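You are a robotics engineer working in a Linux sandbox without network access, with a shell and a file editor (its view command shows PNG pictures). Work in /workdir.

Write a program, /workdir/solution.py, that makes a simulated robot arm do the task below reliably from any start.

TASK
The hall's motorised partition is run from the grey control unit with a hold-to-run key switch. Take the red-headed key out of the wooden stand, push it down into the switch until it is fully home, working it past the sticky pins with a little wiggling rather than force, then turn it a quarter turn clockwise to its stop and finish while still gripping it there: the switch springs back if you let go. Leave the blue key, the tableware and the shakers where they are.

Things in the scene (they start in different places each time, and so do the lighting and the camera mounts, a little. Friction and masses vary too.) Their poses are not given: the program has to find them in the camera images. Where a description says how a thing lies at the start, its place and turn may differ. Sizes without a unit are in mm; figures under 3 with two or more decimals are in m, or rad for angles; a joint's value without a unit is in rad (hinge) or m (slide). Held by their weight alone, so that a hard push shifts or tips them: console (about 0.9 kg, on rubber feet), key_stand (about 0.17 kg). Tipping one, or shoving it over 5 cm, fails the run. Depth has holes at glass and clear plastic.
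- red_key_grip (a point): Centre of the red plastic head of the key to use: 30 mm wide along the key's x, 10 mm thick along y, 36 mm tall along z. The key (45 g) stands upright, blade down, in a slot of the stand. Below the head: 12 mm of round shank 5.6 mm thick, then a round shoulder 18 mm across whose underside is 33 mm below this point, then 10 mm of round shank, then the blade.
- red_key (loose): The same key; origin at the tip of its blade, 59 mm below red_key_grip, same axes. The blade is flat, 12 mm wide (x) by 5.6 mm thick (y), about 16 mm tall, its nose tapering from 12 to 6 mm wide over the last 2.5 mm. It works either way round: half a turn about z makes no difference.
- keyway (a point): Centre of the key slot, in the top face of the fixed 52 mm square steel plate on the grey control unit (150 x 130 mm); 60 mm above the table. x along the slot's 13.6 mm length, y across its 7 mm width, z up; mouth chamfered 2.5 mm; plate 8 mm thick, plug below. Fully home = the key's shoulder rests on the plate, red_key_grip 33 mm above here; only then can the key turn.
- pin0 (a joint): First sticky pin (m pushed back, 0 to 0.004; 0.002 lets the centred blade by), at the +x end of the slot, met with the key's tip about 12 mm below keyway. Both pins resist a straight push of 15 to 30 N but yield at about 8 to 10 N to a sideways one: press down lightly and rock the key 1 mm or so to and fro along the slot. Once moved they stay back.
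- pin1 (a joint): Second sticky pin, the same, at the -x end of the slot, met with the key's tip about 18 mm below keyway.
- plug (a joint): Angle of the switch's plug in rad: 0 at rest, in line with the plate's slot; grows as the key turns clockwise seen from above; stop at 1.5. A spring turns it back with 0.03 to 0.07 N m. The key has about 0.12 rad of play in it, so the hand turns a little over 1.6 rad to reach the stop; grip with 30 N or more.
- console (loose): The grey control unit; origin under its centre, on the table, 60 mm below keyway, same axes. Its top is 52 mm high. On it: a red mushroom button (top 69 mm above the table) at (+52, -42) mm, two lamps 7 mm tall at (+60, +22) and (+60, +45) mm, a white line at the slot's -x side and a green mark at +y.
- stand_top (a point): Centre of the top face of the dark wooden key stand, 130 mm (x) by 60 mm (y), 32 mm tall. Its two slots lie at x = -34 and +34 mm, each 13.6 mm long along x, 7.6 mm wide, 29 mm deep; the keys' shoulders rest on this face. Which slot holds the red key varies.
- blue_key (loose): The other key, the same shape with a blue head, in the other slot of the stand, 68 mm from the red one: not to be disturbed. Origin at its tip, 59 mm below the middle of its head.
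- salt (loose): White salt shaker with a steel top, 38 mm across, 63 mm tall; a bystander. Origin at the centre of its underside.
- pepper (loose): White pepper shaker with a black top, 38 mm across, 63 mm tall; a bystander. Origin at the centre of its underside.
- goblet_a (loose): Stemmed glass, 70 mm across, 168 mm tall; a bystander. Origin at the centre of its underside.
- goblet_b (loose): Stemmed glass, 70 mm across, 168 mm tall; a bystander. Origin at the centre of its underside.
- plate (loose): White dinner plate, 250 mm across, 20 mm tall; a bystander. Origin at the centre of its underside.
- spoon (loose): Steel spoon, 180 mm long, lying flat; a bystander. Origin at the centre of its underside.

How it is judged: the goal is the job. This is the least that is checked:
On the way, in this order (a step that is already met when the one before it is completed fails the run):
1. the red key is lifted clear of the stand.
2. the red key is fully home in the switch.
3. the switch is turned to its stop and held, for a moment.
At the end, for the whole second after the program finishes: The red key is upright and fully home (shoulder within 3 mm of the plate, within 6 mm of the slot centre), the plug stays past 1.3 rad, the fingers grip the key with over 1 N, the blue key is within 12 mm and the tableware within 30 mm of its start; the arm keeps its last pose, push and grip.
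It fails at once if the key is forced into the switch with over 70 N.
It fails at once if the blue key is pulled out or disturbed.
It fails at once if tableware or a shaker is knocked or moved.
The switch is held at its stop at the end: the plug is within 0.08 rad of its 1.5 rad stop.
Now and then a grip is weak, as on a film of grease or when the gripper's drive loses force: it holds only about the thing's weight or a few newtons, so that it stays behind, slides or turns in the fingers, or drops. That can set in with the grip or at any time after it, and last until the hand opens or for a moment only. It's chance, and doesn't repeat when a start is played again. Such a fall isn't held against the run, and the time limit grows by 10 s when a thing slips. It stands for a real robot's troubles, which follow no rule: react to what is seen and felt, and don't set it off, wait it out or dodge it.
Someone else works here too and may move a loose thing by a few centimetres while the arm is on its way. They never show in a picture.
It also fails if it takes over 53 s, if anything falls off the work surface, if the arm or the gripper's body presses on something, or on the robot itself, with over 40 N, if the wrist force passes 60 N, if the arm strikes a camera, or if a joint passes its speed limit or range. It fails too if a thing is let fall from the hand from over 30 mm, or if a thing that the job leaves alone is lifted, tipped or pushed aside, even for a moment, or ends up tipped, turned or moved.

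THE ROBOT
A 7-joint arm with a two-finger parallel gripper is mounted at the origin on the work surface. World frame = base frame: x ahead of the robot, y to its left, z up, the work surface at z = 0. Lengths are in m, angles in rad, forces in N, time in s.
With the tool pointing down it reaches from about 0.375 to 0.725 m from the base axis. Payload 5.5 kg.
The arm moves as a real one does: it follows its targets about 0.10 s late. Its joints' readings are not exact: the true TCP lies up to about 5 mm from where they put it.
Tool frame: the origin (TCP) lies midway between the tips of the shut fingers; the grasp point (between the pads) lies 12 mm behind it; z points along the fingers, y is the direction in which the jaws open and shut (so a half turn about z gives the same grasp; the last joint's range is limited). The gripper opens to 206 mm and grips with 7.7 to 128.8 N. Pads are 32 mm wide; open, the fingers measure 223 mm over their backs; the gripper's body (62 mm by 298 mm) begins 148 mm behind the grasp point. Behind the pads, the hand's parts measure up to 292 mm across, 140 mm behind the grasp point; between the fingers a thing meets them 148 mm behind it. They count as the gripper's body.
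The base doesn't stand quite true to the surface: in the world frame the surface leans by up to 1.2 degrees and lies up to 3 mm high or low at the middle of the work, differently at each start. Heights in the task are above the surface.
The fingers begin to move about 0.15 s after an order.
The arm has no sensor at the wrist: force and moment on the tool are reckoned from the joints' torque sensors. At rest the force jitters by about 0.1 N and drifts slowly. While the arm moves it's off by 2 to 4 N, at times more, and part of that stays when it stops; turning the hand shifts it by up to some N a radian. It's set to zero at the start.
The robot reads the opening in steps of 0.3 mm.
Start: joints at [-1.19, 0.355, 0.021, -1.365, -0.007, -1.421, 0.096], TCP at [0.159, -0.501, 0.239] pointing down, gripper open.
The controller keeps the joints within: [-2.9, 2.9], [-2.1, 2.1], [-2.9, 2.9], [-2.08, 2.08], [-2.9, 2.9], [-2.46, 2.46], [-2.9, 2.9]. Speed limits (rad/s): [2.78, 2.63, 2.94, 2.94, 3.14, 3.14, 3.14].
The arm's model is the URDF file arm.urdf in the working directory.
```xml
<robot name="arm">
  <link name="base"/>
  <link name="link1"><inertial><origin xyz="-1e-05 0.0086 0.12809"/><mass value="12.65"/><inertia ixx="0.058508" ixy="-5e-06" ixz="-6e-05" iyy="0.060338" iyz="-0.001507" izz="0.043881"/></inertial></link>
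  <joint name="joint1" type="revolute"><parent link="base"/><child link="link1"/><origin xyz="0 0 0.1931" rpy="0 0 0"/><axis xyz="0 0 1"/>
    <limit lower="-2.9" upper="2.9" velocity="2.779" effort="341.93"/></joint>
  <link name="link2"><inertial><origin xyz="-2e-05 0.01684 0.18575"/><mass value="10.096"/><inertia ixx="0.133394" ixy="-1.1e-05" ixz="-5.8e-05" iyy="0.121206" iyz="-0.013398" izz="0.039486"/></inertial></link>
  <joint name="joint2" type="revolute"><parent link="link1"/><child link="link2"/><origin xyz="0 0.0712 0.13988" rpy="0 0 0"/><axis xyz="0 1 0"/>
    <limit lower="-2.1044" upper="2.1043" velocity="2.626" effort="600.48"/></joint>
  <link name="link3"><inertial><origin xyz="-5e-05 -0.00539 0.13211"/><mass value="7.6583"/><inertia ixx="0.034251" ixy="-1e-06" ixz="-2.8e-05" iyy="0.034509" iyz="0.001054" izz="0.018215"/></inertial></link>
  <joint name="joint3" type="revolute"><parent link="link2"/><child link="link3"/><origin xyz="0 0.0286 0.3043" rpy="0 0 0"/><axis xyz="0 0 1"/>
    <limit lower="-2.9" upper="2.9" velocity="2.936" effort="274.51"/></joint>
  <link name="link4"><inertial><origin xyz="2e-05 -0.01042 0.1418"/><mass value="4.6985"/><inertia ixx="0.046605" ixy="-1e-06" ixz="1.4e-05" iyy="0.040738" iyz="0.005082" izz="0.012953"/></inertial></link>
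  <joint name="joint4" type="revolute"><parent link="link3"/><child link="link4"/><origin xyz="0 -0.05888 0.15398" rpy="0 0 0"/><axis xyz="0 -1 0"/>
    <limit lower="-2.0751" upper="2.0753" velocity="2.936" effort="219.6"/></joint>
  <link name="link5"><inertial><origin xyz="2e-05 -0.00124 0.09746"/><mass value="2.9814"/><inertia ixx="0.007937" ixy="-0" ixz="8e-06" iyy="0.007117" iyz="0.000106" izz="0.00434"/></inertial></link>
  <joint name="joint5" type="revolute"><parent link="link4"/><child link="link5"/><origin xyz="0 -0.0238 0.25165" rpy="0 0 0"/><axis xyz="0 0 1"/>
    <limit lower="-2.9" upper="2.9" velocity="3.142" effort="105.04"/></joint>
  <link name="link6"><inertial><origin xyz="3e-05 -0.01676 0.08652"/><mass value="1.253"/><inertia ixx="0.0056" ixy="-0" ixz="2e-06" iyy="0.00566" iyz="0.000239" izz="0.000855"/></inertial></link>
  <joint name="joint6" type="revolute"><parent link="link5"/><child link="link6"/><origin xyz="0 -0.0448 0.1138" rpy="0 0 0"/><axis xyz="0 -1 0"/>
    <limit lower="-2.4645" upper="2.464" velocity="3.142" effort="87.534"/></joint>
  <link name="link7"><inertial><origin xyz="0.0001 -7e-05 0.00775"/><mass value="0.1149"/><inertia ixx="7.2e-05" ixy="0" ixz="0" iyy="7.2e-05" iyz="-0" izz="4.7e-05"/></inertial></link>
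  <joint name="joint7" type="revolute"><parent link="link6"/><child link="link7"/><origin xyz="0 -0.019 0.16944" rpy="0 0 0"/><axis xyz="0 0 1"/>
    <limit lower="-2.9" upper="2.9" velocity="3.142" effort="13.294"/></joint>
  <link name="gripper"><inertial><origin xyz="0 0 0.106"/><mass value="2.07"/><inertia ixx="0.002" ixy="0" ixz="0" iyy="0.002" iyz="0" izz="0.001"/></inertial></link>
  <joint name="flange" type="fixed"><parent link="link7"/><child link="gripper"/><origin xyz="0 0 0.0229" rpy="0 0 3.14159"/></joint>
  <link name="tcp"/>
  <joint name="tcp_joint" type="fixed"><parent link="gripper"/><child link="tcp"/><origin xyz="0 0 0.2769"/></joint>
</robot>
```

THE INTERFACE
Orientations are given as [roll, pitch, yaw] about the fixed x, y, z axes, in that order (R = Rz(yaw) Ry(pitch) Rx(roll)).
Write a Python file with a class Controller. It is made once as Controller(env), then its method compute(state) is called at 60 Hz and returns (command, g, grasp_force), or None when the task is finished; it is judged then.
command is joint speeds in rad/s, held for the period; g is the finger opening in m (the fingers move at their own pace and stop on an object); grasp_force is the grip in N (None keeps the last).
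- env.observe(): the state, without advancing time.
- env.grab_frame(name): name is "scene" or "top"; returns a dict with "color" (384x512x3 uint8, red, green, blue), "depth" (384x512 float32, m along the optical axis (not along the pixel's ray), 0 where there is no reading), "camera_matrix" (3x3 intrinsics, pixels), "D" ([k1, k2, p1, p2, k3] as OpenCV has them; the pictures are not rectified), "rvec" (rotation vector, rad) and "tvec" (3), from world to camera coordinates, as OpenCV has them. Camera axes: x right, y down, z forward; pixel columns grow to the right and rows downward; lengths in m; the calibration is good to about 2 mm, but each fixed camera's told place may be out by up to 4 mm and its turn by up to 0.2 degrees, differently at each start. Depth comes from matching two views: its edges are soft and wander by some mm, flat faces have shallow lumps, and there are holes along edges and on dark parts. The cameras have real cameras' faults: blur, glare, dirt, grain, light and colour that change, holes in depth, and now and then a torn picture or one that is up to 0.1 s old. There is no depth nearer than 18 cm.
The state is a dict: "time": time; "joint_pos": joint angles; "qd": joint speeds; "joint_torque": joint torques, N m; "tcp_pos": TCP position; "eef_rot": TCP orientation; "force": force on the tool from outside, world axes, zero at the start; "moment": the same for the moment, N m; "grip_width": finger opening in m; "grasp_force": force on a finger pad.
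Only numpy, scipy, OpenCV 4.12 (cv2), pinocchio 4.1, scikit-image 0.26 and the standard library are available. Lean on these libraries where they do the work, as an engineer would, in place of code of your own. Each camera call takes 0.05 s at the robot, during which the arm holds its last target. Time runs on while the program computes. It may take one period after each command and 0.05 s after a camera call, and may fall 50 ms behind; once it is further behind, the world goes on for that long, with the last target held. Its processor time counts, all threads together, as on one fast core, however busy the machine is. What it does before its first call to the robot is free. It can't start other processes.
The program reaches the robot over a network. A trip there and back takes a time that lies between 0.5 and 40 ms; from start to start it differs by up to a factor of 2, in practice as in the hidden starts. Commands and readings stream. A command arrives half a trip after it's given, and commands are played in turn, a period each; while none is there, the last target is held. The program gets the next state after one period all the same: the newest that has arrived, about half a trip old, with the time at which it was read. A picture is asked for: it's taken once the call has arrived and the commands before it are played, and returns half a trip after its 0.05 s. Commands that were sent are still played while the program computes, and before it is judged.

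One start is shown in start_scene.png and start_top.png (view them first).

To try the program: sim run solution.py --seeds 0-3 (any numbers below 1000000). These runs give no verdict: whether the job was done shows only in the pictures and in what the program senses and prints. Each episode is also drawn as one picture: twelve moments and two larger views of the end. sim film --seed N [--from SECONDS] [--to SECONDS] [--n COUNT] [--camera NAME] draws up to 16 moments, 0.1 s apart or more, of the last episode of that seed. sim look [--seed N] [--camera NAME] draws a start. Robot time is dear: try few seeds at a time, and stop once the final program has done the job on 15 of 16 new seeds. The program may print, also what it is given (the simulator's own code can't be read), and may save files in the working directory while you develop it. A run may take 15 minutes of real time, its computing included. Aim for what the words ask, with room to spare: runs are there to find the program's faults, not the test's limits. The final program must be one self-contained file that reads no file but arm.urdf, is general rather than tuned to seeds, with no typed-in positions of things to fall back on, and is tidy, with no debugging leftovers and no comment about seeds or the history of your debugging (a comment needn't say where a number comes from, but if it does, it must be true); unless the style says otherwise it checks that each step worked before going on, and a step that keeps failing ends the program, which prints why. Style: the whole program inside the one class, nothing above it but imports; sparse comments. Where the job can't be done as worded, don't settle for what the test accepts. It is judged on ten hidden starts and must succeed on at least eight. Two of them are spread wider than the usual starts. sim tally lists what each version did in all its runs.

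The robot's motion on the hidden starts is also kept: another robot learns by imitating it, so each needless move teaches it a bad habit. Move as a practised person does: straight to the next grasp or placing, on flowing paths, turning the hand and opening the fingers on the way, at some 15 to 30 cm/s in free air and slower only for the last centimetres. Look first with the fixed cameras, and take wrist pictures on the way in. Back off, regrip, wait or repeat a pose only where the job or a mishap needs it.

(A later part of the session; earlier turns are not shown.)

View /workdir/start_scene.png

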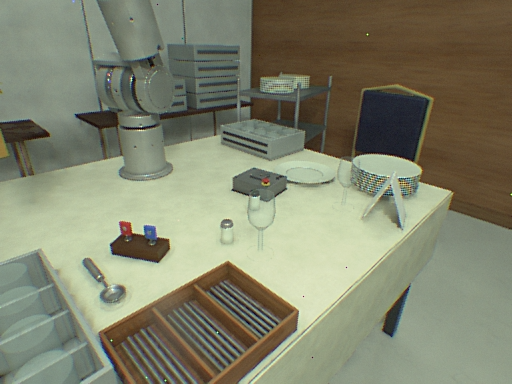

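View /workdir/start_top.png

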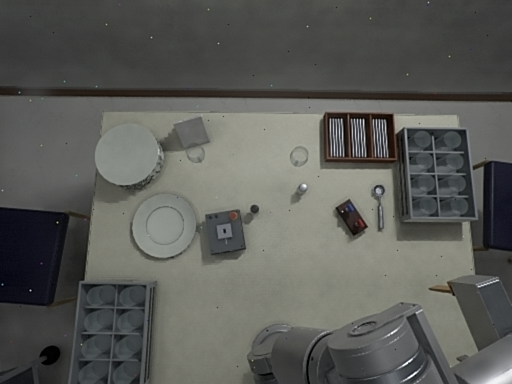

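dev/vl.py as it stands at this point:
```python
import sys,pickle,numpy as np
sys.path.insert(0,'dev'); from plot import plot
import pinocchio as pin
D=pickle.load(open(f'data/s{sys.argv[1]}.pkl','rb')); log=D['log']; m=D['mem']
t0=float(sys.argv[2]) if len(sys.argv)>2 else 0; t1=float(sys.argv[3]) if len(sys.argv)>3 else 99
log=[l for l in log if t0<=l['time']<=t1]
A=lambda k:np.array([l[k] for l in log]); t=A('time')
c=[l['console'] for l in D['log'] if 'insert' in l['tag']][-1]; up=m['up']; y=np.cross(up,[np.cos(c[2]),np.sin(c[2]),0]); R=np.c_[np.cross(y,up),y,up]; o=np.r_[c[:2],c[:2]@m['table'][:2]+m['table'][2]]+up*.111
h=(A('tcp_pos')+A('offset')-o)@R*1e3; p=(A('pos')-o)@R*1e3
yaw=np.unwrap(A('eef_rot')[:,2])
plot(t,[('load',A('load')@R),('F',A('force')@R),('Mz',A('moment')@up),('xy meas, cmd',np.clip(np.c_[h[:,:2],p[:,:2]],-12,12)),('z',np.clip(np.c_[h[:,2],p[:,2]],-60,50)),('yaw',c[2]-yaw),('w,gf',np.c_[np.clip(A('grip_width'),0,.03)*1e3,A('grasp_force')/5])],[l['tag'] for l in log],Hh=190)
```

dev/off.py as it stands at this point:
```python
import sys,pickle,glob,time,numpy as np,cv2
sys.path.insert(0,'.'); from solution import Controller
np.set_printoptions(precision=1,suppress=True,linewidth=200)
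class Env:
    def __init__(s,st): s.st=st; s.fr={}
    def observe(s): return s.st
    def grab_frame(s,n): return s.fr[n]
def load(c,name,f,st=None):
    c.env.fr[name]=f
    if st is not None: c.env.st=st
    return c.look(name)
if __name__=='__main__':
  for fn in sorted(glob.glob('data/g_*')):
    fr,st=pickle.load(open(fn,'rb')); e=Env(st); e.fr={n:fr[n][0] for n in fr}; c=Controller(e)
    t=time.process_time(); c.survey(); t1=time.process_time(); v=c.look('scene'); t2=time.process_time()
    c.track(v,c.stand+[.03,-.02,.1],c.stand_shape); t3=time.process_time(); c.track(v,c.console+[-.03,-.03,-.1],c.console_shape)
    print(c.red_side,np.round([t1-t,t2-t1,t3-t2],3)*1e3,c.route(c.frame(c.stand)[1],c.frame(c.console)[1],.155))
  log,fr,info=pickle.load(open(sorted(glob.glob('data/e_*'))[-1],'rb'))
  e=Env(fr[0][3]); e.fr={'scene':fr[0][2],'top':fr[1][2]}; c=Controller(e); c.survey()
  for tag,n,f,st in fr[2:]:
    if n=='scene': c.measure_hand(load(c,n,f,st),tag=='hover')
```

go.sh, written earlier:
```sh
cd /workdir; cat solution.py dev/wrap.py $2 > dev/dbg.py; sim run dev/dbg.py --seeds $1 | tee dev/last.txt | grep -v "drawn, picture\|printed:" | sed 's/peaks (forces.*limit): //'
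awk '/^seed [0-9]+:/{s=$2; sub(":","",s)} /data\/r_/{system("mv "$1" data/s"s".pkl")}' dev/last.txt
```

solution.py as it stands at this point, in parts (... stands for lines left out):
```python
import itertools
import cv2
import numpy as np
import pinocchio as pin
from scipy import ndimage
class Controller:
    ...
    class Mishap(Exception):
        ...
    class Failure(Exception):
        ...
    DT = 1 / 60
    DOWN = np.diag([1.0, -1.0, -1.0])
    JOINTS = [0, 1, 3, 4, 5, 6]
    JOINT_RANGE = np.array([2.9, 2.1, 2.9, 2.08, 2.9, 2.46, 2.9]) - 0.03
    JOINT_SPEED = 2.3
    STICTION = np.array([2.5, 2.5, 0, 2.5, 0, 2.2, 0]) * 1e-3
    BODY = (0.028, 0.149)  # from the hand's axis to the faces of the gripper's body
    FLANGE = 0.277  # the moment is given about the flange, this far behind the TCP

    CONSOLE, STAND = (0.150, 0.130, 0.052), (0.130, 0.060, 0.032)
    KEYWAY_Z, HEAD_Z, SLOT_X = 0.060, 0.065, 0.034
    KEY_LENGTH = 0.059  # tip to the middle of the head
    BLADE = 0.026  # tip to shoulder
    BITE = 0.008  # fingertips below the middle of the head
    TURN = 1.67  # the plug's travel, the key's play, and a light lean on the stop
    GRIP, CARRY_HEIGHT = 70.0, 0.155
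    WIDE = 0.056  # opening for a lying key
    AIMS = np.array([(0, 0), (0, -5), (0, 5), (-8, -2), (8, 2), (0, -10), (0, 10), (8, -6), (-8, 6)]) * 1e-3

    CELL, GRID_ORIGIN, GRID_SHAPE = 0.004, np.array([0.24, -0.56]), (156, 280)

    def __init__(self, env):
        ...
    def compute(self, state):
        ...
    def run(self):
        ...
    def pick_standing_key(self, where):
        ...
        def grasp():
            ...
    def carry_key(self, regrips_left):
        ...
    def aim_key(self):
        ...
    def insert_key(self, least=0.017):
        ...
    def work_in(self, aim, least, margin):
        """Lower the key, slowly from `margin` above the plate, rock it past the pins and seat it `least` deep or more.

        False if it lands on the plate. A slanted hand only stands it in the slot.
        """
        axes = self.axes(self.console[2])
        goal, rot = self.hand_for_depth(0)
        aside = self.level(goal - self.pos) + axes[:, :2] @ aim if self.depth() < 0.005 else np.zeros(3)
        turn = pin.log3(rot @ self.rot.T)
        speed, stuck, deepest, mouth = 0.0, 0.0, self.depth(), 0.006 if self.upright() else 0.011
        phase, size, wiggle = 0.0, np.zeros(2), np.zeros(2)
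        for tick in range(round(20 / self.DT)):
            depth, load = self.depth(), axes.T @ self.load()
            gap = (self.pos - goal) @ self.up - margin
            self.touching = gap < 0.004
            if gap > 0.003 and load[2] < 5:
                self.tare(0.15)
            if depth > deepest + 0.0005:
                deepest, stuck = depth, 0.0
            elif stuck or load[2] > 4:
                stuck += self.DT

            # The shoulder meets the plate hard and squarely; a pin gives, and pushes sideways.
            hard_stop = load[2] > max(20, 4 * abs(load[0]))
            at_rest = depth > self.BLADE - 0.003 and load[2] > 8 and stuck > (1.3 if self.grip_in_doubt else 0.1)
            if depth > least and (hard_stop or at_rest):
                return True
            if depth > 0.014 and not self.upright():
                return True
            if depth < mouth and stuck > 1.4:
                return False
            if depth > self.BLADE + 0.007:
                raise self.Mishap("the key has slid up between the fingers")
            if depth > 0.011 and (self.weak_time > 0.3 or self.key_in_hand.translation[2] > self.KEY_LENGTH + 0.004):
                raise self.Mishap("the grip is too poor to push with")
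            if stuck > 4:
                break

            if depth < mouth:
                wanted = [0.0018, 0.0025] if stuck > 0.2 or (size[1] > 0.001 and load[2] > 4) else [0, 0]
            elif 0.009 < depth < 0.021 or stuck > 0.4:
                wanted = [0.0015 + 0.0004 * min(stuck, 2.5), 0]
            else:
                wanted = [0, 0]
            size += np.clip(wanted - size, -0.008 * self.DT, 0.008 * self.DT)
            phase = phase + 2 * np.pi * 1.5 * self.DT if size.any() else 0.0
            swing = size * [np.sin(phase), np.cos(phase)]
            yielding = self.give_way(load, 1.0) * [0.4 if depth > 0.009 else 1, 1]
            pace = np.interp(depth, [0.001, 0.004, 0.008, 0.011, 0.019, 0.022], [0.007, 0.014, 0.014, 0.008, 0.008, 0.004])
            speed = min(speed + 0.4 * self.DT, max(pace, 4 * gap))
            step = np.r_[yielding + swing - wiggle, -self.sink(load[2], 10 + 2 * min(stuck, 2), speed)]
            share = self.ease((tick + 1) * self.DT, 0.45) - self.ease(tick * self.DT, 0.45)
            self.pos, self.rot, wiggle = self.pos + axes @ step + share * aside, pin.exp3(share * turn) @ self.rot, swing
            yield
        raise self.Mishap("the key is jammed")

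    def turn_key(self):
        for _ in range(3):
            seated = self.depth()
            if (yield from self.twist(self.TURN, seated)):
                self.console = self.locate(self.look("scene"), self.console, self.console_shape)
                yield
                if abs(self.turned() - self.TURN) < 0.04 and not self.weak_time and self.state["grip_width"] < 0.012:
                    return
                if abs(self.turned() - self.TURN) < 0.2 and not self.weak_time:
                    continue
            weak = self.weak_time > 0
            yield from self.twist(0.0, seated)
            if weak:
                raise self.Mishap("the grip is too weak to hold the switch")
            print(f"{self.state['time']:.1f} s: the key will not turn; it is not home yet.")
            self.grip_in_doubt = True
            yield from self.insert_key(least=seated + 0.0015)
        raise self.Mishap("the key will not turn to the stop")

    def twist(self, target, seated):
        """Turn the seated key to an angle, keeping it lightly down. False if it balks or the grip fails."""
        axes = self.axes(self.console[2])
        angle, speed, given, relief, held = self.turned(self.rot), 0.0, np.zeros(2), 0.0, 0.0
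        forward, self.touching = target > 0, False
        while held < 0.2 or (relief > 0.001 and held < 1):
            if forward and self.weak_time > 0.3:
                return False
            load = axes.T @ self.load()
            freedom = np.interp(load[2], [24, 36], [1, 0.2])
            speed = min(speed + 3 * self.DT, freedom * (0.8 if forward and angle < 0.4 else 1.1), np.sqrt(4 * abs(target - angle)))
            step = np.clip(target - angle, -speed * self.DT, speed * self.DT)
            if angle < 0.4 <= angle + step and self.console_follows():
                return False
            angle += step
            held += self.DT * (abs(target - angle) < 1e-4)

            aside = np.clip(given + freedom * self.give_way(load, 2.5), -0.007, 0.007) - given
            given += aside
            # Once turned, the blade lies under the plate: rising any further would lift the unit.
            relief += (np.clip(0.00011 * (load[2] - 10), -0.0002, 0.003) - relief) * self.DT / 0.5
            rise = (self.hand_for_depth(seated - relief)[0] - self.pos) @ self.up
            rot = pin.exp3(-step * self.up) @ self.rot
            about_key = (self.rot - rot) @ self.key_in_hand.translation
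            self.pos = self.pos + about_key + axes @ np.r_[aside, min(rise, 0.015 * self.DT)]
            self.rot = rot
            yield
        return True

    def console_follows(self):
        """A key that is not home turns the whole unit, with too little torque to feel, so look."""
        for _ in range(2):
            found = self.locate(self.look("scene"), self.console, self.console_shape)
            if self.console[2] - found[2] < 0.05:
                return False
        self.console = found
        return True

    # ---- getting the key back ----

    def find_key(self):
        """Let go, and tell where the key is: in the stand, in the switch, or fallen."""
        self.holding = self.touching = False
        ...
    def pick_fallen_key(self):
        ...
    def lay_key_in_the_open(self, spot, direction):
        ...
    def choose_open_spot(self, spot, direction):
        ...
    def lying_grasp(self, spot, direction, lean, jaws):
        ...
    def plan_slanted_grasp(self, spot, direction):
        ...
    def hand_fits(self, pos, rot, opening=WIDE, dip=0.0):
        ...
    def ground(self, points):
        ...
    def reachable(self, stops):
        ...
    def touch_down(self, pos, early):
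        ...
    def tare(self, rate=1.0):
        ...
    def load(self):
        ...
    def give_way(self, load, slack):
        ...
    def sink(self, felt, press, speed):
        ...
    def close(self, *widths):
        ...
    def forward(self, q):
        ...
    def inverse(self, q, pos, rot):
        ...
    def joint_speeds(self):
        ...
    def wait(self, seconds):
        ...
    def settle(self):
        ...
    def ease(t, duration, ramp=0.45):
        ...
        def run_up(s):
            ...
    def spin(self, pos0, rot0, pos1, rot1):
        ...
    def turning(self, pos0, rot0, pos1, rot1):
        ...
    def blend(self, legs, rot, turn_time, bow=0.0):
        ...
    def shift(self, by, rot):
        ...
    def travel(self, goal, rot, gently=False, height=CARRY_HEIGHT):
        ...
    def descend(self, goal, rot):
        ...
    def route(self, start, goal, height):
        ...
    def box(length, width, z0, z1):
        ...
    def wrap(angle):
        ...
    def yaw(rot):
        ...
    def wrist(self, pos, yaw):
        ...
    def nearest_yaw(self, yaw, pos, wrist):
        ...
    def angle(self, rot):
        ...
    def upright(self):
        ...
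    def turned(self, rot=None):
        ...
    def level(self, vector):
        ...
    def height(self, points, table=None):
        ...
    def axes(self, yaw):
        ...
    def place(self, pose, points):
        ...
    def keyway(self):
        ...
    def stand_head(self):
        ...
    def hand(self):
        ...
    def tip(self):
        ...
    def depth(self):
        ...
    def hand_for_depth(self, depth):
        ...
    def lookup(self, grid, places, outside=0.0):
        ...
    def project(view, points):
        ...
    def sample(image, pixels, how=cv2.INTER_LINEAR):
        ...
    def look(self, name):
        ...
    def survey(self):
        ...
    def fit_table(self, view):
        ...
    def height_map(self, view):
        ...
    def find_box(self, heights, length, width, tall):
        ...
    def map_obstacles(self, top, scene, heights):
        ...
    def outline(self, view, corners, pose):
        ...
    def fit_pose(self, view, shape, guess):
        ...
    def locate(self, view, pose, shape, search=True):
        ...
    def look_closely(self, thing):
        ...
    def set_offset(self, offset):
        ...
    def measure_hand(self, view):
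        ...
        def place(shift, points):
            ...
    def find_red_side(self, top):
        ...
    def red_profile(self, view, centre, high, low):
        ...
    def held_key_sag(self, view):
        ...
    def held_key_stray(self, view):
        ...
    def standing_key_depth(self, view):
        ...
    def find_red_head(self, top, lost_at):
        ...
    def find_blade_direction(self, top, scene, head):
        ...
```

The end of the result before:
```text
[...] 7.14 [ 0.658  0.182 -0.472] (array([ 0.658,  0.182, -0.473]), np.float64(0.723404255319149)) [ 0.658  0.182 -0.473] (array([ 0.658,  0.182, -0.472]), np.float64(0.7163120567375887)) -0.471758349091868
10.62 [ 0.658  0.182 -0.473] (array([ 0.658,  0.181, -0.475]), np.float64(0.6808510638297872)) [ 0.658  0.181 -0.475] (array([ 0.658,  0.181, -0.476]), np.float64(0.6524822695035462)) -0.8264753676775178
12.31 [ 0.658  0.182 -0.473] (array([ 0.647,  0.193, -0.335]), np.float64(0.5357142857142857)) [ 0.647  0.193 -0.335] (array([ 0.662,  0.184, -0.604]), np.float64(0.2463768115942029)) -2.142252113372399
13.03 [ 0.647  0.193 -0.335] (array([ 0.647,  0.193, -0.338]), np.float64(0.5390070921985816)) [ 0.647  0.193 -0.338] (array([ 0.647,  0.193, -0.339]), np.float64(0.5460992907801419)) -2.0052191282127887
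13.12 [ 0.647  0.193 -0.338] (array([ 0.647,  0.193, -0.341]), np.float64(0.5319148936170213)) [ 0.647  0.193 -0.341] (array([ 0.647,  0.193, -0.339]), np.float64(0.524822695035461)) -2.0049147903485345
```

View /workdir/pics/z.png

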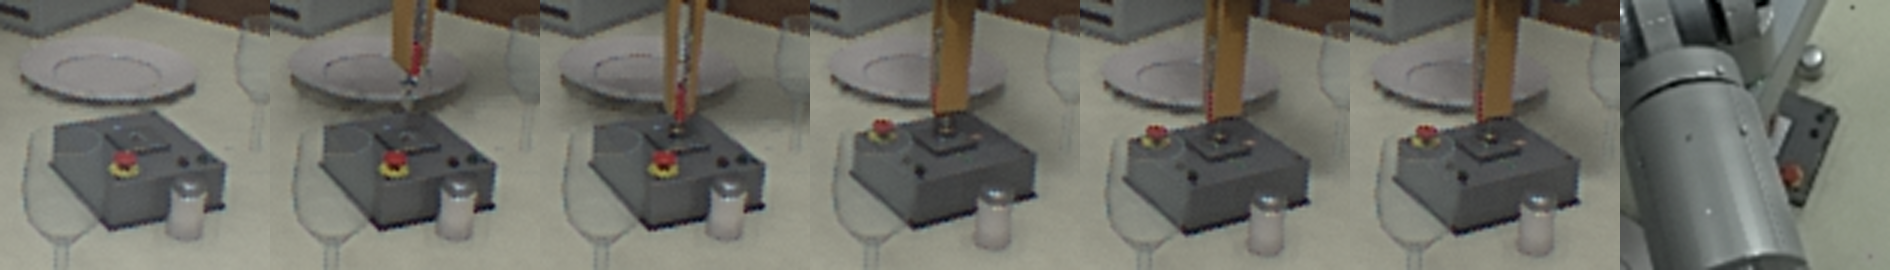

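```bash
cd /workdir && python - <<'E'
import pickle,glob,numpy as np,os,time
for f in sorted(glob.glob('data/s*.pkl'),key=os.path.getmtime):
    L=pickle.load(open(f,'rb'))['log']
    t=[i for i,l in enumerate(L) if 'turn' in l['tag']]
    if not t: continue
    ins=[l for l in L[:t[0]] if 'insert' in l['tag']]
    d=np.array([l['depth'] for l in ins])*1e3; F=np.array([l['load'] for l in ins])
    m=(d>8)&(d<d[-1]-2.5)
    print(f,time.strftime('%H:%M',time.localtime(os.path.getmtime(f))),'home %.1f'%d[-1],'Fz at pins max %.0f at %.1f'%(F[m,2].max(),d[m][F[m,2].argmax()]))
E
```

```text
data/s2.pkl 07:51 home 27.6 Fz at pins max 10 at 21.9
data/s0.pkl 07:51 home 26.5 Fz at pins max 15 at 20.8
data/s4.pkl 07:51 home 26.4 Fz at pins max 15 at 20.4
data/s7.pkl 07:52 home 26.1 Fz at pins max 13 at 20.1
data/s5.pkl 07:56 home 25.3 Fz at pins max 8 at 13.9
data/s1.pkl 07:58 home 26.9 Fz at pins max 17 at 21.3
data/s8.pkl 07:58 home 23.8 Fz at pins max 9 at 18.2
data/s6.pkl 07:58 home 31.8 Fz at pins max 17 at 26.3
data/s3.pkl 07:58 home 24.9 Fz at pins max 16 at 19.5
data/s9.pkl 08:04 home 28.3 Fz at pins max 12 at 24.2
data/s12.pkl 08:04 home 28.3 Fz at pins max 15 at 22.8
data/s10.pkl 08:06 home 22.5 Fz at pins max 15 at 16.6
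data/s11.pkl 08:09 home 22.2 Fz at pins max 15 at 16.6
data/s13.pkl 08:09 home 22.8 Fz at pins max 10 at 18.9
data/s15.pkl 08:10 home 16.1 Fz at pins max 1 at 10.5
data/s16.pkl 08:11 home 26.9 Fz at pins max 13 at 21.3
```

```bash
cd /workdir && python - <<'E'
import pickle,glob,numpy as np,os,time
np.set_printoptions(precision=1,suppress=True,linewidth=220)
for f in sorted(glob.glob('data/s*.pkl'),key=os.path.getmtime)[4:]:
    L=pickle.load(open(f,'rb'))['log']
    t=[i for i,l in enumerate(L) if 'turn' in l['tag']]
    if not t: continue
    y=L[t[0]]['console'][2]; ax=np.array([np.cos(y),np.sin(y),0])
    seg=L[t[0]-108:t[0]+7:6]
    print(f); print(' d ',np.array([l['depth'] for l in seg])*1e3); print(' Fz',np.array([l['load'][2] for l in seg])); print(' Fx',np.array([l['load']@ax for l in seg]))
E
```

```text
data/s5.pkl
 d  [19.3 20.2 20.3 21.3 23.  23.2 23.2 23.2 23.2 23.  23.  23.  23.  23.  23.  23.3 24.3 25.3 25.3 25.3]
 Fz [ 6.6  5.4  4.3  4.8  1.5 -1.2 -1.2 -1.2 -1.3  0.3 -0.1 -0.8 -0.5 -0.8 -0.4  1.   1.9 11.3 18.9 19. ]
 Fx [-3.8 -2.2 -1.2  7.2  5.3  4.4  4.4  4.4  4.4 -0.2 -2.9 -3.2 -3.7 -3.6 -4.2 -4.8 -2.5 -0.5 -2.  -1.9]
data/s1.pkl
 d  [22.1 22.  22.  22.1 22.7 23.5 23.6 24.  24.5 25.2 25.5 25.8 25.9 26.1 26.3 26.5 26.7 26.9 26.9 26.9]
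 Fz [ 2.2  2.1  1.8  7.1  3.   1.8  1.1 -0.2  1.6 -0.7  1.4  0.5  1.5 -0.6  0.3  1.4  2.2 15.2 19.1 19.7]
 Fx [ 4.3  3.7  2.8  1.7 -2.2 -2.2 -1.7  5.   4.7  4.2  4.6  3.8  2.7  1.7  1.1  0.3 -0.6 -2.5 -2.4 -2.6]
data/s8.pkl
 d  [16.1 16.1 16.1 16.5 17.3 17.4 18.4 19.1 19.2 20.6 21.8 22.1 22.1 22.5 23.  23.3 23.6 23.8 23.8 23.8]
 Fz [-0.8 -0.6 -1.5  0.6  2.9  2.8  6.4  1.2  4.2 -0.  -2.1 -2.8 -1.4 -1.1 -1.1 -2.  -1.4  5.2  8.6  9.5]
 Fx [ 4.4  3.8  2.6 -3.1 -2.5 -4.   0.4  1.2  2.3  4.8  4.3  0.8 -1.4 -0.6  0.6  1.3  1.6  1.2 -0.5 -0.3]
data/s6.pkl
 d  [26.9 27.4 27.6 27.6 27.6 27.6 27.6 28.1 29.  29.2 29.2 29.4 29.9 30.4 30.7 30.9 31.1 31.5 31.9 31.9]
 Fz [ 6.8  4.9  3.3  2.9  2.8  3.   2.5  3.5  0.9  0.8  0.2 -0.3  0.2  0.6 -0.4  0.7 -0.4  2.  21.4 22.3]
 Fx [ 5.3  1.1  1.6  1.7  1.8  1.7  1.7  3.  -0.2 -4.2 -4.3 -4.2 -2.3 -1.3 -0.8  0.3  1.   1.2  0.1  0.3]
data/s3.pkl
 d  [19.1 19.4 20.  20.1 20.3 20.7 20.9 20.9 21.4 22.  22.  22.  22.2 22.9 23.4 23.9 24.4 24.8 24.9 24.9]
 Fz [ 5.2  8.   9.5  8.4  8.2  5.2  4.2  4.2  4.7  1.5  0.8  1.   5.1  3.8  2.7  2.3  4.   5.9 17.1 17.1]
 Fx [-3.5  1.3  4.5  3.9  3.5  0.5  1.7  1.7  3.6  4.2  4.   2.3  0.3 -1.  -2.2 -2.3 -2.1 -2.  -4.  -4.1]
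data/s9.pkl
 d  [25.3 25.3 25.3 25.3 25.3 25.3 25.7 26.1 26.8 27.9 28.1 28.2 28.2 28.2 28.2 28.2 28.2 28.2 28.4 28.6]
 Fz [ 6.9  7.   7.   7.   7.   7.8  6.4  2.1  2.5  0.6  6.1  7.4  7.5  7.5  7.6  7.6  7.7  7.7 25.6 21.7]
 Fx [ 4.6  4.5  4.5  4.5  4.5  4.2 -3.7 -2.3  2.1  4.2  2.9  2.1  1.7  1.3  0.8  0.8  0.8  0.7 -0.1  5.8]
data/s12.pkl
 d  [23.5 23.7 24.  24.2 24.5 25.1 25.8 26.4 26.8 27.2 27.6 28.  28.2 28.2 28.2 28.2 28.2 28.2 28.3 28.4]
 Fz [ 4.8  5.2  4.2  1.2  1.5  0.8  1.  -0.4 -0.6 -1.  -0.7 -0.7 13.7 14.7 14.6 14.6 14.6 14.6 22.1 31. ]
 Fx [ 1.   1.9  2.7  3.2  3.9  4.4  4.9  3.2  3.2  3.5  3.2  2.6  0.3 -0.1 -0.1 -0.1 -0.1 -0.1 -0.2 -0.4]
data/s10.pkl
 d  [18.2 18.5 19.2 19.5 19.7 20.8 21.8 21.9 21.9 22.  22.4 22.5 22.5 22.5 22.5 22.5 22.5 22.5 22.5 22.8]
 Fz [ 2.5  4.1  1.8  0.5  2.7  2.6  1.1  0.4 -0.5  3.1 14.5 17.2 17.3 17.2 17.2 17.3 17.2 17.3 20.2 39.6]
 Fx [ 1.   5.3  3.6  2.6  3.6  1.3 -1.5 -4.1 -2.7 -4.2 -4.1 -4.7 -4.7 -4.7 -4.7 -4.7 -4.7 -4.7  2.3  7.9]
data/s11.pkl
 d  [11.4 12.6 12.7 12.7 13.1 13.9 15.5 17.  17.2 17.3 17.7 18.2 18.2 18.3 19.2 19.8 20.1 21.4 22.3 22.3]
 Fz [ 5.4  2.1  1.3  1.4  2.1  2.5  7.2  9.9  5.7  6.5  6.2  4.1  3.2  4.1  2.8  0.2  3.8  3.3 23.2 23. ]
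 Fx [-6.3 -2.1 -2.2 -2.2 -4.5 -3.9  0.4  3.3  3.4  3.5 -0.4  0.6  0.6  2.5  5.1  3.3  3.8  3.4 -1.2 -2.2]
data/s13.pkl
 d  [22.5 22.5 22.5 22.7 22.8 22.8 22.8 22.8 22.8 22.8 22.8 22.8 22.7 22.6 22.6 22.3 22.4 22.6 22.8 22.9]
 Fz [ 0.5  0.8  0.5 11.6 16.3 15.8 15.8 15.8 15.8 15.8 15.8 12.9  7.6  6.7  4.6 -2.6 -1.1  3.4 21.4 22.9]
 Fx [-2.  -3.8 -2.8 -3.7 -5.2 -5.5 -5.5 -5.5 -5.5 -5.5 -5.5  1.6  6.1  6.1  4.9 -1.8 -2.1 -1.7  5.6  6. ]
data/s15.pkl
 d  [-2.7 -2.  -1.2 -0.5  0.2  1.   1.7  2.4  3.3  4.3  5.5  6.9  8.3  9.6 10.9 12.  13.1 14.1 16.6 18. ]
 Fz [0.2 0.6 0.5 0.4 0.6 0.5 0.4 0.6 0.5 2.6 1.  1.4 0.9 1.1 1.1 0.8 0.5 0.6 1.7 4.1]
 Fx [-0.1  0.1 -0.  -0.   0.  -0.  -0.  -0.  -0.1  0.3 -0.   0.1 -0.1  0.  -0.  -0.1 -0.3  0.1 -0.1  4.5]
data/s16.pkl
 d  [22.1 22.2 22.2 22.2 22.2 22.3 22.9 23.5 23.7 24.1 24.6 25.1 25.4 25.6 25.8 25.9 26.3 26.9 26.9 26.9]
 Fz [ 8.1  3.9  3.8  3.8  3.8  7.1  4.   0.9  1.4  3.3  2.4  2.   0.5  1.8  1.2  2.   2.  10.3 16.6 16.5]
 Fx [ 6.7  5.5  5.5  5.5  5.5  5.8  3.7  3.9  4.6  3.   2.6  1.2 -0.5 -2.3 -2.9 -3.2 -1.8 -1.  -2.2 -2.1]
```

```bash
cd /workdir && python - <<'E'
exec(open('dev/ed.py').read())
rep('''            hard_stop = load[2] > max(20, 4 * abs(load[0]))
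            at_rest = depth > self.BLADE - 0.003 and load[2] > 8 and stuck > (1.3 if self.grip_in_doubt else 0.1)
            if depth > least and (hard_stop or at_rest):
''','''            square = load[2] > max(8, 3.5 * abs(load[0]))
            deep_enough = depth > self.BLADE - 0.003 and not self.grip_in_doubt
            immovable = depth > self.BLADE - 0.006 and load[2] > 8 and stuck > 1.5
            if depth > least and (immovable or (square and (load[2] > 20 or (deep_enough and stuck > 0.1)))):
''')
rep('''                self.console = self.locate(self.look("scene"), self.console, self.console_shape)
                yield
''','''                if self.console_moved(0.15):
                    raise self.Failure("the unit has turned with the key")
                yield
''')
rep('''freedom * (0.8 if forward and angle < 0.4 else 1.1)''','''freedom * (0.8 if forward and angle < 0.55 else 1.1)''')
rep('''            if angle < 0.4 <= angle + step and self.console_follows():
                return False
''','''            # A key that is not home turns the whole unit, with too little torque to feel, so look.
            if angle < 0.55 <= angle + step and self.console_moved(0.05):
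                return False
''')
rep('''    def console_follows(self):
        """A key that is not home turns the whole unit, with too little torque to feel, so look."""
        for _ in range(2):
            found = self.locate(self.look("scene"), self.console, self.console_shape)
            if self.console[2] - found[2] < 0.05:
                return False
        self.console = found
        return True
''','''    def console_moved(self, angle):
        """Follow the unit, and tell whether two pictures running show it shifted, or turned by more than this."""
        for _ in range(2):
            found = self.locate(self.look("scene"), self.console, self.console_shape)
            moved = np.linalg.norm((found - self.console)[:2]) > 0.010 or abs((found - self.console)[2]) > angle
            if not moved:
                break
        self.console = found
        return moved
''')
save()
E
bash dev/go.sh 15,17 dev/nothome.py;  python dev/sum.py 15 17; python dev/vl.py 15 7 30
```

View /workdir/pics/p.png

```text
seed 15: ran (13.91 s, 0.2 s of it while the program computed)
  {'wrist_N': 6.44, 'joint_speed': 0.36}
    stand [0.1 0.1 0.2]  [[3.5, 2.5, 0.3]]
    console [ 0.1 -0.1 -0. ]  [[2.3, 2.1, 0.3]]
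    sag -1.0
    stray 0.0
    early stop 0.016556516278792125
    Stopped: the unit has turned with the key.
    data/r_1799223154543477956.pkl
seed 17: ran (20.31 s, 0.22 s of it while the program computed)
  {'wrist_N': 36.21, 'joint_speed': 0.35}
    stand [ 0.2 -0.  -0. ]  [[4.1, 2.6, -0.9]]
    4.5 s: the grip failed with the key still in the stand; closing again.
    console [0.2 0.2 0. ]  [[2.0, 1.8, -0.9]]
    sag -1.0
    stray 0.0
    early stop 0.01650875421377412
    13.0 s: the key will not turn; it is not home yet.
    Done: the key is home and held at the stop.
    data/r_1799223163762751840.pkl
2 run
15 lift dev [0.8 0.4] in xy [ -0.1  -0.8 -16.3] kih [-0.4  0.  50.8] end [ -1.2  -1.9 -18.1] Fmax [2.8 4.8 7.4] T ins 2.8 tot 12.3 moved con [-11.5  11.5   8.3] stand [-0.  -0.2 -0. ] turn 1.819 Fturn [4.8 2.7 8. ] [-3.  -1.2 -5.9] gf min 70
17 lift dev [2.1 1. ] in xy [  0.4   0.3 -25.9] kih [ 0.   0.  50.7] end [ -0.4  -0.  -25.9] Fmax [ 8.6  4.5 23.4] T ins 7.9 tot 18.8 moved con [-0.3  1.1 -1.9] stand [-0.2  0.   0.2] turn 1.635 Fturn [ 8.9  4.6 38.2] [-2.5 -2.7 19.1] gf min 0
```

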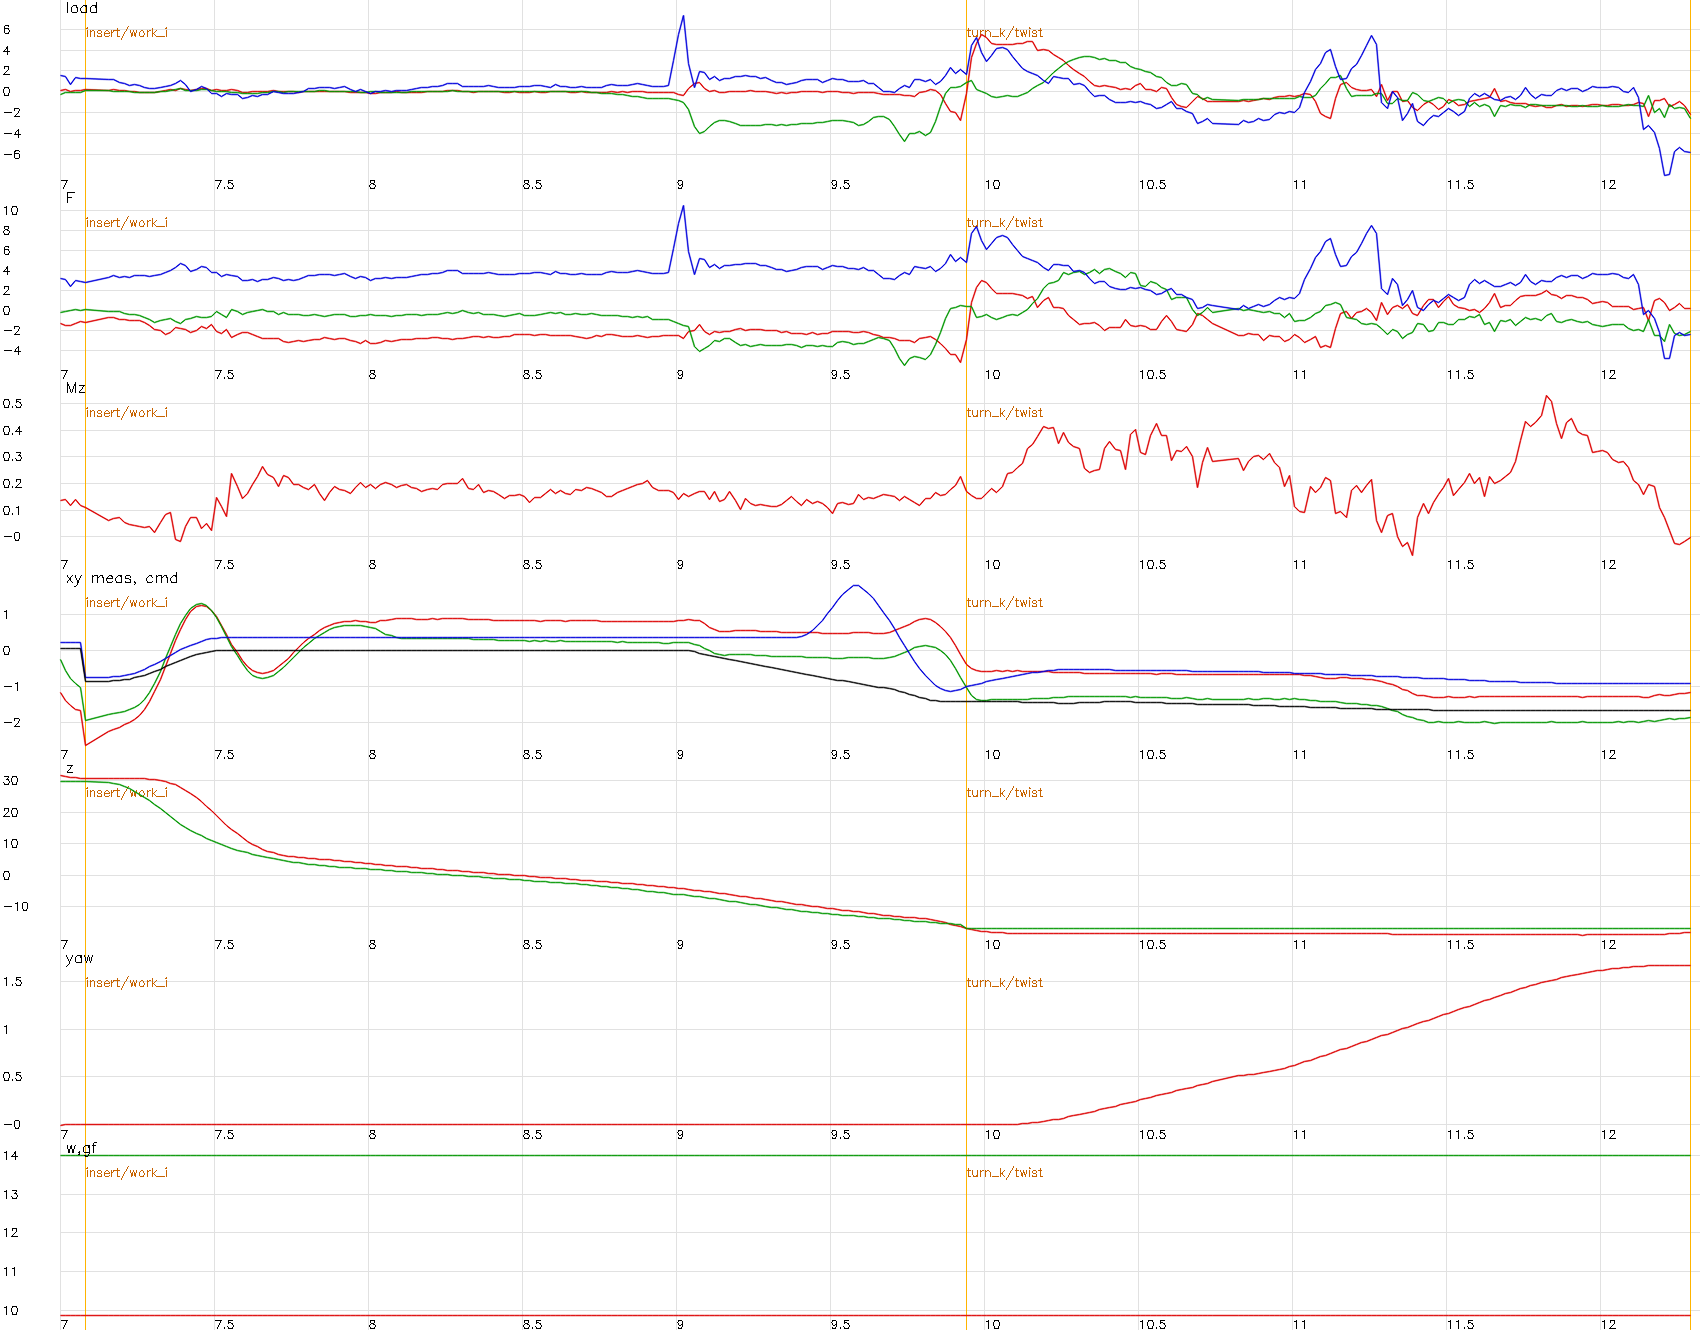

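```bash
cd /workdir && cat > dev/mid.py <<'E'
import sys; sys.path.insert(0,'dev')
from off import *
np.set_printoptions(precision=3)
rows=[]
for sd in sys.argv[1:]:
  D=pickle.load(open(f'data/s{sd}.pkl','rb')); V=D['views']; ims=[]
  c=Controller(Env(V[0]['state']))
  for v in V[3:]:
    c.__dict__.update(v['mem']); 
    if v['name']=='scene':
        w=load(c,'scene',v); print(sd,'%.2f'%v['state']['time'],c.console,c.fit_pose(w,c.console_shape,c.console),c.locate(w,c.console,c.console_shape), c.fit_pose(w,c.console_shape,c.console-[0,0,.2]),'%.2f'%v['state']['eef_rot'][2])
        uv=Controller.project(v,c.keyway()[None])[0].astype(int); ims.append(cv2.resize(v['color'][uv[1]-45:uv[1]+45,uv[0]-45:uv[0]+45,::-1],None,fx=4,fy=4,interpolation=cv2.INTER_CUBIC))
  rows.append(np.hstack(ims[:4]))
cv2.imwrite('pics/z.png',np.vstack(rows))
E
python dev/mid.py 15 17
```

View /workdir/pics/z.png

```text
15 7.14 [ 0.658  0.182 -0.472] (array([ 0.658,  0.182, -0.473]), np.float64(0.723404255319149)) [ 0.658  0.182 -0.473] (array([ 0.658,  0.182, -0.472]), np.float64(0.7163120567375887)) -0.47
15 10.81 [ 0.658  0.182 -0.473] (array([ 0.657,  0.181, -0.499]), np.float64(0.723404255319149)) [ 0.657  0.181 -0.499] (array([ 0.657,  0.182, -0.5  ]), np.float64(0.7304964539007093)) -0.97
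15 12.36 [ 0.657  0.181 -0.499] (array([ 0.65 ,  0.176, -0.419]), np.float64(0.27972027972027974)) [ 0.661  0.169 -0.289] (array([ 0.662,  0.183, -0.584]), np.float64(0.2589928057553957)) -2.14
15 12.42 [ 0.657  0.181 -0.499] (array([ 0.647,  0.193, -0.323]), np.float64(0.5214285714285715)) [ 0.647  0.193 -0.323] (array([ 0.663,  0.182, -0.612]), np.float64(0.2391304347826087)) -2.14
15 12.48 [ 0.647  0.193 -0.323] (array([ 0.647,  0.193, -0.33 ]), np.float64(0.49645390070921985)) [ 0.647  0.193 -0.33 ] (array([ 0.647,  0.193, -0.329]), np.float64(0.4928571428571429)) -2.14
17 8.25 [ 0.583  0.162 -0.138] (array([ 0.583,  0.162, -0.138]), np.float64(0.7769784172661871)) [ 0.583  0.162 -0.138] (array([ 0.583,  0.162, -0.14 ]), np.float64(0.8043478260869565)) -0.14
17 11.96 [ 0.583  0.162 -0.138] (array([ 0.583,  0.161, -0.219]), np.float64(0.7246376811594203)) [ 0.583  0.161 -0.219] (array([ 0.583,  0.162, -0.218]), np.float64(0.7226277372262774)) -0.64
17 12.02 [ 0.583  0.162 -0.138] (array([ 0.583,  0.162, -0.264]), np.float64(0.708029197080292)) [ 0.583  0.162 -0.264] (array([ 0.583,  0.162, -0.264]), np.float64(0.6911764705882353)) -0.67
17 16.98 [ 0.583  0.162 -0.264] (array([ 0.583,  0.163, -0.3  ]), np.float64(0.762962962962963)) [ 0.583  0.163 -0.3  ] (array([ 0.583,  0.163, -0.299]), np.float64(0.7647058823529411)) -0.77
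17 18.80 [ 0.583  0.163 -0.3  ] (array([ 0.583,  0.163, -0.298]), np.float64(0.6985294117647058)) [ 0.583  0.163 -0.298] (array([ 0.583,  0.162, -0.292]), np.float64(0.7279411764705882)) -1.93
17 18.88 [ 0.583  0.163 -0.298] (array([ 0.583,  0.163, -0.299]), np.float64(0.7279411764705882)) [ 0.583  0.163 -0.299] (array([ 0.583,  0.163, -0.298]), np.float64(0.7205882352941176)) -1.93
```

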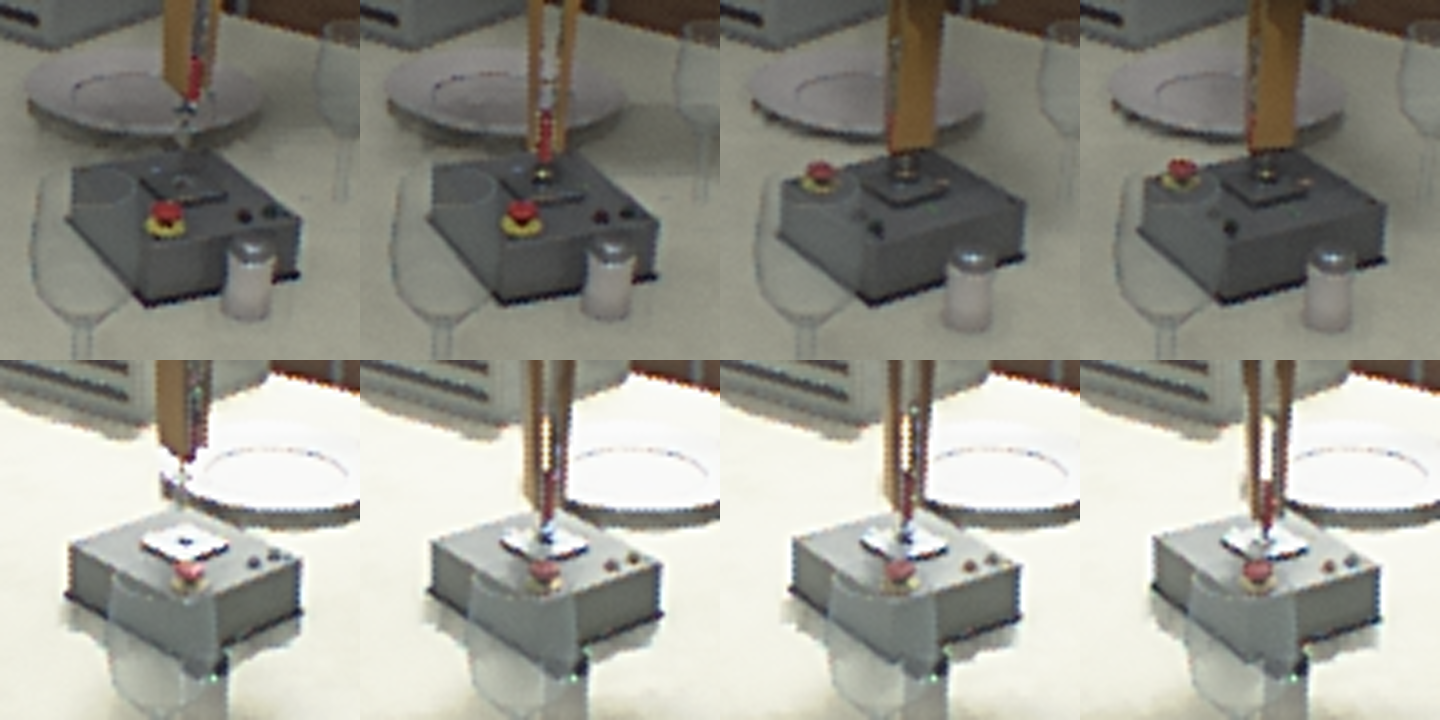

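```bash
cd /workdir && python - <<'E'
exec(open('dev/ed.py').read())
rep('''        angle, speed, given, relief, held = self.turned(self.rot), 0.0, np.zeros(2), 0.0, 0.0
        forward, self.touching = target > 0, False
''','''        speed, given, relief, held = 0.0, np.zeros(2), 0.0, 0.0
        forward, checked, self.touching = target > 0, self.turned() > 0.65, False
''')
rep('''            load = axes.T @ self.load()
            freedom = np.interp(load[2], [24, 36], [1, 0.2])
            speed = min(speed + 3 * self.DT, freedom * (0.8 if forward and angle < 0.55 else 1.1), np.sqrt(4 * abs(target - angle)))
            step = np.clip(target - angle, -speed * self.DT, speed * self.DT)
            # A key that is not home turns the whole unit, with too little torque to feel, so look.
            if angle < 0.55 <= angle + step and self.console_moved(0.05):
                return False
            angle += step
            held += self.DT * (abs(target - angle) < 1e-4)
''','''            # A key that is not home turns the whole unit, with too little torque to feel, so look.
            if forward and not checked and self.turned(self.rot) > 0.65:
                checked = True
                if self.console_moved(0.05):
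                    return False
            load, left = axes.T @ self.load(), target - self.turned(self.rot)
            freedom = np.interp(load[2], [24, 36], [1, 0.2])
            speed = min(speed + 3 * self.DT, 0.95 * freedom, np.sqrt(4 * abs(left)))
            step = np.clip(left, -speed * self.DT, speed * self.DT)
            held += self.DT * (abs(left) < 0.001)
''')
rep('TURN = 1.67','TURN = 1.68')
rep('abs(self.turned() - self.TURN) < 0.04 and','abs(self.turned() - self.TURN) < 0.035 and')
rep('''                if abs(self.turned() - self.TURN) < 0.2 and not self.weak_time:''','''                if not self.weak_time and self.state["grip_width"] < 0.012:''')
save()
E
sed -n '/def turn_key/,/def console_moved/p' solution.py; bash dev/go.sh 15 dev/nothome.py;  python dev/sum.py 15
```

```text
    def turn_key(self):
        for _ in range(3):
            seated = self.depth()
            if (yield from self.twist(self.TURN, seated)):
                if self.console_moved(0.15):
                    raise self.Failure("the unit has turned with the key")
                yield
                if abs(self.turned() - self.TURN) < 0.035 and not self.weak_time and self.state["grip_width"] < 0.012:
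                    return
                if not self.weak_time and self.state["grip_width"] < 0.012:
                    continue
            weak = self.weak_time > 0
            yield from self.twist(0.0, seated)
            if weak:
                raise self.Mishap("the grip is too weak to hold the switch")
            print(f"{self.state['time']:.1f} s: the key will not turn; it is not home yet.")
            self.grip_in_doubt = True
            yield from self.insert_key(least=seated + 0.0015)
        raise self.Mishap("the key will not turn to the stop")

    def twist(self, target, seated):
        """Turn the seated key to an angle, keeping it lightly down. False if it balks or the grip fails."""
        axes = self.axes(self.console[2])
        speed, given, relief, held = 0.0, np.zeros(2), 0.0, 0.0
        forward, checked, self.touching = target > 0, self.turned() > 0.65, False
        while held < 0.2 or (relief > 0.001 and held < 1):
            if forward and self.weak_time > 0.3:
                return False
            # A key that is not home turns the whole unit, with too little torque to feel, so look.
            if forward and not checked and self.turned(self.rot) > 0.65:
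                checked = True
                if self.console_moved(0.05):
                    return False
            load, left = axes.T @ self.load(), target - self.turned(self.rot)
            freedom = np.interp(load[2], [24, 36], [1, 0.2])
            speed = min(speed + 3 * self.DT, 0.95 * freedom, np.sqrt(4 * abs(left)))
            step = np.clip(left, -speed * self.DT, speed * self.DT)
            held += self.DT * (abs(left) < 0.001)

            aside = np.clip(given + freedom * self.give_way(load, 2.5), -0.007, 0.007) - given
            given += aside
            # Once turned, the blade lies under the plate: rising any further would lift the unit.
            relief += (np.clip(0.00011 * (load[2] - 10), -0.0002, 0.003) - relief) * self.DT / 0.5
            rise = (self.hand_for_depth(seated - relief)[0] - self.pos) @ self.up
            rot = pin.exp3(-step * self.up) @ self.rot
            about_key = (self.rot - rot) @ self.key_in_hand.translation
            self.pos = self.pos + about_key + axes @ np.r_[aside, min(rise, 0.015 * self.DT)]
            self.rot = rot
            yield
        return True

    def console_moved(self, angle):
seed 15: ran (33.69 s, 0.26 s of it while the program computed)
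  {'wrist_N': 44.41, 'joint_speed': 0.48}
    stand [0.1 0.1 0.2]  [[3.5, 2.5, 0.3]]
    console [ 0.1 -0.1 -0. ]  [[2.3, 2.1, 0.3]]
    sag -1.0
    stray 0.0
    early stop 0.016556516278792125
    12.0 s: the key will not turn; it is not home yet.
    20.0 s: the key will not turn; it is not home yet.
    24.0 s: the key is jammed; gripping afresh.
    console [-1.  -1.4 -0.4]  [[1.8, 1.4, 0.3]]
    standing depth 22.0
    Done: the key is home and held at the stop.
    data/r_1799223241714154545.pkl
1 run
15 lift dev [0.8 0.4] in xy [ -0.1  -0.1 -23.1] kih [-0.   0.  50.5] end [ -2.6  -0.9 -22.6] Fmax [12.4  8.9 43.2] T ins 22.6 tot 32.1 moved con [ 0.3 -0.1 -0.3] stand [-0.  -0.2 -0.1] turn 1.676 Fturn [11.1 10.3 47.1] [-0.1  3.1 -0.2] gf min 69
```

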